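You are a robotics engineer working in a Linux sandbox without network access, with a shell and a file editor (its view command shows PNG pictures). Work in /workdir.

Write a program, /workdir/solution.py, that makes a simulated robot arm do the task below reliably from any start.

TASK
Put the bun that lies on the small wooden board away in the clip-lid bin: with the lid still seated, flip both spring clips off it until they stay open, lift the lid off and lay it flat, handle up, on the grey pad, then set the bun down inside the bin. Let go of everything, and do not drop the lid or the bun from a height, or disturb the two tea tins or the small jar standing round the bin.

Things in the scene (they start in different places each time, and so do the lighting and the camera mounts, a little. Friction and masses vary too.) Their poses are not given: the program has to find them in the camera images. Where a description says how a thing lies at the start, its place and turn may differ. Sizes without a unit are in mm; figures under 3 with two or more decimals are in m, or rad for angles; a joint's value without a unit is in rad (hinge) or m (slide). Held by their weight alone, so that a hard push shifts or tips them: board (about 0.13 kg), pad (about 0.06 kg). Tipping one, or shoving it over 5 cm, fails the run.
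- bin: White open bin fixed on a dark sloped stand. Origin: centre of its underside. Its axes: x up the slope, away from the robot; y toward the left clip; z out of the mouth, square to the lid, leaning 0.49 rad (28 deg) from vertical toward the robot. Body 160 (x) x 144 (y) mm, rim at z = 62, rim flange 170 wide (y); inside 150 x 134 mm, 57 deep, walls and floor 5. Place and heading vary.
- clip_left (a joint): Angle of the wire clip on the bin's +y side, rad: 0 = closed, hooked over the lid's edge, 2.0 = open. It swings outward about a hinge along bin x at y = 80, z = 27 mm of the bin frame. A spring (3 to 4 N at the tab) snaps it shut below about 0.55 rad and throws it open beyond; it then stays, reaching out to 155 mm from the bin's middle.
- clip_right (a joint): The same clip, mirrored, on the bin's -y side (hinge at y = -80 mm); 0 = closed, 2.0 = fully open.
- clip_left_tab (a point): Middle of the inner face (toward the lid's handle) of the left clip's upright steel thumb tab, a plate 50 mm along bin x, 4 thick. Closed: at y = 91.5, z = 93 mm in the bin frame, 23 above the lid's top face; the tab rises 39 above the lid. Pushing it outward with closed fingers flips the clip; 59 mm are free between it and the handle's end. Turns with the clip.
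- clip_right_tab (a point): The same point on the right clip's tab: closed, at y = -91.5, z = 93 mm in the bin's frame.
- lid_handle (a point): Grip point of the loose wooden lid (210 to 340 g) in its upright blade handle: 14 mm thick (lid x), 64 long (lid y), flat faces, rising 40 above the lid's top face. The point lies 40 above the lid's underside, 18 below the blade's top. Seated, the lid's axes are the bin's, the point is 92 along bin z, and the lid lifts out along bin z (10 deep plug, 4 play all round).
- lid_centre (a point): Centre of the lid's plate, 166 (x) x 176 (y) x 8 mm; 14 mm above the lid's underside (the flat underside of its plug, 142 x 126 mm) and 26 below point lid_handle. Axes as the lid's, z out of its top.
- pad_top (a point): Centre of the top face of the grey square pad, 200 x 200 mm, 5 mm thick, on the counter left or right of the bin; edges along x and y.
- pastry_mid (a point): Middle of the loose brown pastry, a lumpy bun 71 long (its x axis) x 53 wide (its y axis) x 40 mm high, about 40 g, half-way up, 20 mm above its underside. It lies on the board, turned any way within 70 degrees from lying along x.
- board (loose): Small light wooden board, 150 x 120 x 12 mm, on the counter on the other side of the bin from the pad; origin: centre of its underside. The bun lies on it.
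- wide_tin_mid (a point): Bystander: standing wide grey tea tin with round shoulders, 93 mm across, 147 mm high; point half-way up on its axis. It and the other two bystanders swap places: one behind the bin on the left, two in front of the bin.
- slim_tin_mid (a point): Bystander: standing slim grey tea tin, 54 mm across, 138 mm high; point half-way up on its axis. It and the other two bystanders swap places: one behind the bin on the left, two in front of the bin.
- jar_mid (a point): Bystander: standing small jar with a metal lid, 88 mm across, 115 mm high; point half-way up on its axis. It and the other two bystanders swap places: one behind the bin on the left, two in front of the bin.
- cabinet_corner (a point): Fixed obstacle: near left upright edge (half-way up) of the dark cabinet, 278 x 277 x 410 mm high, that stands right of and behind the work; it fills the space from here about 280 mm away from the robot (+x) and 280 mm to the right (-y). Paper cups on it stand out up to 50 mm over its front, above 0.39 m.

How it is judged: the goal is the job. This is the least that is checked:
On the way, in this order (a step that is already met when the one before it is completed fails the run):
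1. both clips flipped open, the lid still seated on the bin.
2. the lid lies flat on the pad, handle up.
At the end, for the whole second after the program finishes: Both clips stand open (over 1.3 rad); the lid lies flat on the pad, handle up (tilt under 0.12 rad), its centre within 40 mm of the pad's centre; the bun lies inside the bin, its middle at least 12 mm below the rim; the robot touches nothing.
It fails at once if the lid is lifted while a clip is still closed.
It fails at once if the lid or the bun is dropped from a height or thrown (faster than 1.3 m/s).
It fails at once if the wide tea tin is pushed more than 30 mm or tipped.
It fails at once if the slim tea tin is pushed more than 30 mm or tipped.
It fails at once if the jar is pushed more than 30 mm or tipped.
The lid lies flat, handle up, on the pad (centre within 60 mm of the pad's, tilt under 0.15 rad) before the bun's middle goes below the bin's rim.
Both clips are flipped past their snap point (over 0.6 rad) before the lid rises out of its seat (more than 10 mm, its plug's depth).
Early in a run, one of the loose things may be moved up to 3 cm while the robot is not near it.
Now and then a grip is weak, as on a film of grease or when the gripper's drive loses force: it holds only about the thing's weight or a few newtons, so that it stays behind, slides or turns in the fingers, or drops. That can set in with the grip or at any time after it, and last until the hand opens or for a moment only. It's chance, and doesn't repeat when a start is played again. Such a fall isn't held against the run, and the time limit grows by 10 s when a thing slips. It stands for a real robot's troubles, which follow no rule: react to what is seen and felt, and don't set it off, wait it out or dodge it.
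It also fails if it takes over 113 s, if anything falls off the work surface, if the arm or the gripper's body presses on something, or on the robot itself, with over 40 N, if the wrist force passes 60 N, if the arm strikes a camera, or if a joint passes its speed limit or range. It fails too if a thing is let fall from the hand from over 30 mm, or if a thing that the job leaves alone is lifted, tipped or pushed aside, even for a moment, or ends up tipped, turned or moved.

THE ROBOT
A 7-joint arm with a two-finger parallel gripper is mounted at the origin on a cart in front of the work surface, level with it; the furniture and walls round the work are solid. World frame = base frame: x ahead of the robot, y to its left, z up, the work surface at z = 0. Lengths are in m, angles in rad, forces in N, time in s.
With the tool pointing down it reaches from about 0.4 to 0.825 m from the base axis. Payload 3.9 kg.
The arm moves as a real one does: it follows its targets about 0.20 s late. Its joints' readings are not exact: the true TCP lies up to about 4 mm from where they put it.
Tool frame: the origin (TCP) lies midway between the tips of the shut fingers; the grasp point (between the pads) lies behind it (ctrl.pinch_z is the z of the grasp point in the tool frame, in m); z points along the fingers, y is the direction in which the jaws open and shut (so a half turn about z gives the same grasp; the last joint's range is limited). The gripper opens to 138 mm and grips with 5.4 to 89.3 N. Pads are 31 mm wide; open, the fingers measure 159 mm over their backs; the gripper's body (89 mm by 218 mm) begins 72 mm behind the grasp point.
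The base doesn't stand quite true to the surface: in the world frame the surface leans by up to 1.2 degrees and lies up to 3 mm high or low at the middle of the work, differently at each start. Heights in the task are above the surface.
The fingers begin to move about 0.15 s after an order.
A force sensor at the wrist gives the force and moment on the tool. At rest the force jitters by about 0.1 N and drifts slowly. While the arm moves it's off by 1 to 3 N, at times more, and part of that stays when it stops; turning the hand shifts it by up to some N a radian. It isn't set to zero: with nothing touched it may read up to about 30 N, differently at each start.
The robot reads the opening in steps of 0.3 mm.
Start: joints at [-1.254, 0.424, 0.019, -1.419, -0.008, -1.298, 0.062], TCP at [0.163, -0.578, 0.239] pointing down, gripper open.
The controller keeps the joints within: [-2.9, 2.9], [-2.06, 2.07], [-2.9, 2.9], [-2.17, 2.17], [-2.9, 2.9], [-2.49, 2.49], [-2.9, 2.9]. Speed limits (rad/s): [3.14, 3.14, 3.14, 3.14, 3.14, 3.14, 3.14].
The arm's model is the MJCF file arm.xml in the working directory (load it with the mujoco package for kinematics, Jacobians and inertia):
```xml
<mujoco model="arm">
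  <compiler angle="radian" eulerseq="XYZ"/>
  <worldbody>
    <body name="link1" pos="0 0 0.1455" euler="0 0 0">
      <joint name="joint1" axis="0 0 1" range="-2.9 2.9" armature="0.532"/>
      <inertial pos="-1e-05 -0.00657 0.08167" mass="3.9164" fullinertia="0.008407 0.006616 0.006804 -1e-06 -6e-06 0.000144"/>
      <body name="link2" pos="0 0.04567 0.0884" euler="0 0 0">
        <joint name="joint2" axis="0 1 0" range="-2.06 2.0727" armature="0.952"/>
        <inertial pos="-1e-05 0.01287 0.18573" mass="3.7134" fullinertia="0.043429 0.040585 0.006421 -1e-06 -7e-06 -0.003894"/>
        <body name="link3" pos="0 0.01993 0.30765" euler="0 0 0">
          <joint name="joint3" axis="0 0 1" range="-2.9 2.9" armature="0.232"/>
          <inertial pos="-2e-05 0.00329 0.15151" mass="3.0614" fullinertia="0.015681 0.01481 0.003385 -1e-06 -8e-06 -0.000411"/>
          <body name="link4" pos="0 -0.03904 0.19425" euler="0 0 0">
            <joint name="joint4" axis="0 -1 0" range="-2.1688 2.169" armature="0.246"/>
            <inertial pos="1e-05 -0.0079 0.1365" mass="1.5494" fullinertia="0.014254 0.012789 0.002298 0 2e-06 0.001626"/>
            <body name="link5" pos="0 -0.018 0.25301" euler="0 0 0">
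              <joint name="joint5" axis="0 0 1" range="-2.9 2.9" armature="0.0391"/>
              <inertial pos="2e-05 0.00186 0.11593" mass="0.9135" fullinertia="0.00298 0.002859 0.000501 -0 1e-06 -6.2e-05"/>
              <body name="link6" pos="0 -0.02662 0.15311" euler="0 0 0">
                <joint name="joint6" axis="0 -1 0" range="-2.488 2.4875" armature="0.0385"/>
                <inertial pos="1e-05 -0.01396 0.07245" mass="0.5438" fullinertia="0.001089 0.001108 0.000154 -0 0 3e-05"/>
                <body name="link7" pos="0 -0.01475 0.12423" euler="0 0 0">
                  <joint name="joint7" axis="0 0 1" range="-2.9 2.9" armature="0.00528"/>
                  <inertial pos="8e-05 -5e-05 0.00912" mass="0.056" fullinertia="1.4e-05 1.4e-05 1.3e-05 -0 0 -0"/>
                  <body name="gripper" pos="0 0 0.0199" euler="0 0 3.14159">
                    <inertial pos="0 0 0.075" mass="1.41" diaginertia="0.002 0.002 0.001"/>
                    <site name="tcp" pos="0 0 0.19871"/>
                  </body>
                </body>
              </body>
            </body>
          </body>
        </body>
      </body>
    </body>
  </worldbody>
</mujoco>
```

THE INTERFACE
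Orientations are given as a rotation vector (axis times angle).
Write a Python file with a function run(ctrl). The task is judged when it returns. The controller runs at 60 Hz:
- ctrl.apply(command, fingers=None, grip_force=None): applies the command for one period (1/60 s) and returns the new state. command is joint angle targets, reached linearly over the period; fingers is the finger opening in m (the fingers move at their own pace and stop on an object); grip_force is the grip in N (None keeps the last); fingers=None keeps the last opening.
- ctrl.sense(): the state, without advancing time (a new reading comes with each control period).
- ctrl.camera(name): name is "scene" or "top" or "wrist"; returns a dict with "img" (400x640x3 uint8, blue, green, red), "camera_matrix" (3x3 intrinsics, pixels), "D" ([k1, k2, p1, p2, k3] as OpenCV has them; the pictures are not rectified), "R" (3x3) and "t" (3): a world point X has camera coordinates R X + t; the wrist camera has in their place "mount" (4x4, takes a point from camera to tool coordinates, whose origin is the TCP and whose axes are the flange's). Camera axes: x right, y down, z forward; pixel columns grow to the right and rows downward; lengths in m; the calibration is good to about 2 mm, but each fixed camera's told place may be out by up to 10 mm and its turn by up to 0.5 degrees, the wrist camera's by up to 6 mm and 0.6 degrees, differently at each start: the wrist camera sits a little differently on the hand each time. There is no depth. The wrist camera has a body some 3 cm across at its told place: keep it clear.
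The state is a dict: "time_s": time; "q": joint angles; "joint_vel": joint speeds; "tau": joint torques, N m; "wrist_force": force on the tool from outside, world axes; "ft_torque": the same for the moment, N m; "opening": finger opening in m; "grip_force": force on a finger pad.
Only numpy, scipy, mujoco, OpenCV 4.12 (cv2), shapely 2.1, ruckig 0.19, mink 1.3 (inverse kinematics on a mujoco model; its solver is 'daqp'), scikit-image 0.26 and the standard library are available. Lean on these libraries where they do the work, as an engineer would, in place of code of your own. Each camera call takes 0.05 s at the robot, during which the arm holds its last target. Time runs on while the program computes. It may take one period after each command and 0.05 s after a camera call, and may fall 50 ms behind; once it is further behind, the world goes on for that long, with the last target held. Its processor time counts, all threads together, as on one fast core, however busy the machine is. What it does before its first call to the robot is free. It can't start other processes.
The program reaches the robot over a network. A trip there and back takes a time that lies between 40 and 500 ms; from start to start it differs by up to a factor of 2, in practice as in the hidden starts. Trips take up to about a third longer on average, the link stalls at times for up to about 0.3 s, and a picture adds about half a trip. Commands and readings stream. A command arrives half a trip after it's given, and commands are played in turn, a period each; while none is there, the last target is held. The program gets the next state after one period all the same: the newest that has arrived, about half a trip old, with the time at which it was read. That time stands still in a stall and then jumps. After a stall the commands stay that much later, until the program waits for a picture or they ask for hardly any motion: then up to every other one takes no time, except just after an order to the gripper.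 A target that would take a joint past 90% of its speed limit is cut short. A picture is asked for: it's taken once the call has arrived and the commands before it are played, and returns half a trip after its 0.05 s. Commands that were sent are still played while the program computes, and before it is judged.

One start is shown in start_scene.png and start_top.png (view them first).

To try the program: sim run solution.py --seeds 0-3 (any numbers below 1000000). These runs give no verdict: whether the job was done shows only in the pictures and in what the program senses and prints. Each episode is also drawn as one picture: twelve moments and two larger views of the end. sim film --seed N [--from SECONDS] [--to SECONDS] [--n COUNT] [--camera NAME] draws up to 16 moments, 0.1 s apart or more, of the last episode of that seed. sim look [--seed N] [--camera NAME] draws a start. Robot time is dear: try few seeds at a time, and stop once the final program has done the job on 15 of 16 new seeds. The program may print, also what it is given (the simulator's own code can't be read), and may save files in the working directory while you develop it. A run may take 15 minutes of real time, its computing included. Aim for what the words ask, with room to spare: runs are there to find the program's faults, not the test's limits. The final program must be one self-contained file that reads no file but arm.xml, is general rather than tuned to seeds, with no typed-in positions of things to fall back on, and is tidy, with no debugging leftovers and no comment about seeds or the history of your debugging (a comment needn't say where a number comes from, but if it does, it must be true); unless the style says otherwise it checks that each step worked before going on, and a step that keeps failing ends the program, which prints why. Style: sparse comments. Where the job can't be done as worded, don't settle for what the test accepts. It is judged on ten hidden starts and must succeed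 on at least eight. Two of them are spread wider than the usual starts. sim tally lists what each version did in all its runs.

View /workdir/start_scene.png

View /workdir/start_top.png

```bash
cd /workdir; ls -la; sim --help; nproc; free -g; python -V; cat arm.xml | head -5
```

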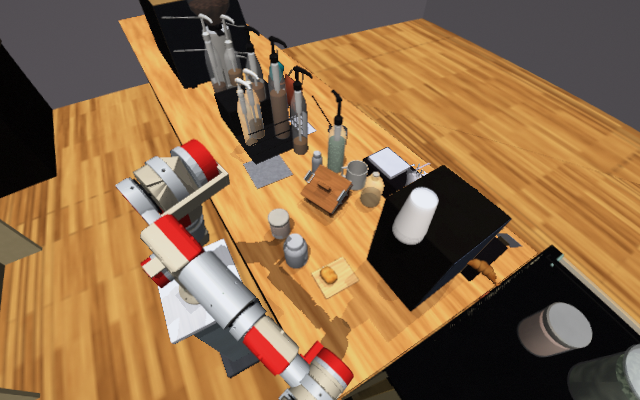

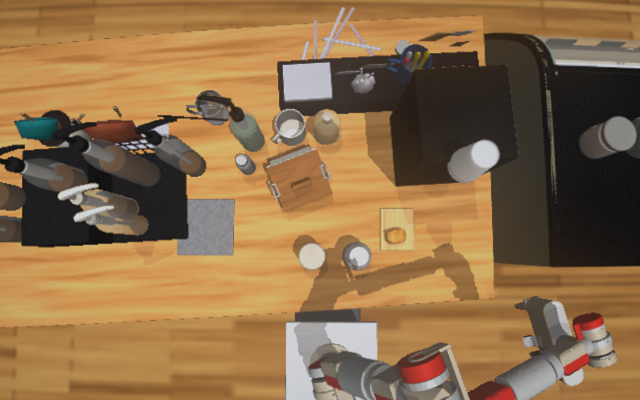

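```text
total 724
drwxr-xr-x  3 agent agent   4096 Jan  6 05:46 .
drwxr-xr-x 23 root  root    4096 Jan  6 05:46 ..
-rw-r--r--  1 agent agent   2416 Jan  1  1970 arm.xml
drwxr-xr-x  2 agent agent   4096 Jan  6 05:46 pics
-rw-r--r--  1 agent agent 371413 Jan  1  1970 start_scene.png
-rw-r--r--  1 agent agent 351312 Jan  1  1970 start_top.png
usage: sim [-h] {run,look,film,tally} ...

positional arguments:
  {run,look,film,tally}

options:
  -h, --help            show this help message and exit
4
               total        used        free      shared  buff/cache   available
Mem:               7           0           6           0           0           7
Swap:              0           0           0
Python 3.13.15
<mujoco model="arm">
  <compiler angle="radian" eulerseq="XYZ"/>
  <worldbody>
    <body name="link1" pos="0 0 0.1455" euler="0 0 0">
      <joint name="joint1" axis="0 0 1" range="-2.9 2.9" armature="0.532"/>
```

```bash
cd /workdir; for c in run look film tally; do sim $c --help; done; ls pics; sim look --seed 1; sim look --seed 1 --camera wrist; ls pics; pip list 2>/dev/null
```

```text
usage: sim run [-h] [--seeds SEEDS] [--film] program

positional arguments:
  program

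options:
  -h, --help     show this help message and exit
  --seeds SEEDS
  --film
usage: sim look [-h] [--seed SEED] [--camera CAMERA]

options:
  -h, --help       show this help message and exit
  --seed SEED
  --camera CAMERA
usage: sim film [-h] [--seed SEED] [--from START] [--to STOP] [--n N]
                [--camera CAMERA]

options:
  -h, --help       show this help message and exit
  --seed SEED
  --from START
  --to STOP
  --n N
  --camera CAMERA
usage: sim tally [-h] [program]

positional arguments:
  program

options:
  -h, --help  show this help message and exit
picture: /workdir/pics/look_1.png
picture: /workdir/pics/look_2.png
look_1.png
look_2.png
```

View /workdir/pics/look_1.png

View /workdir/pics/look_2.png

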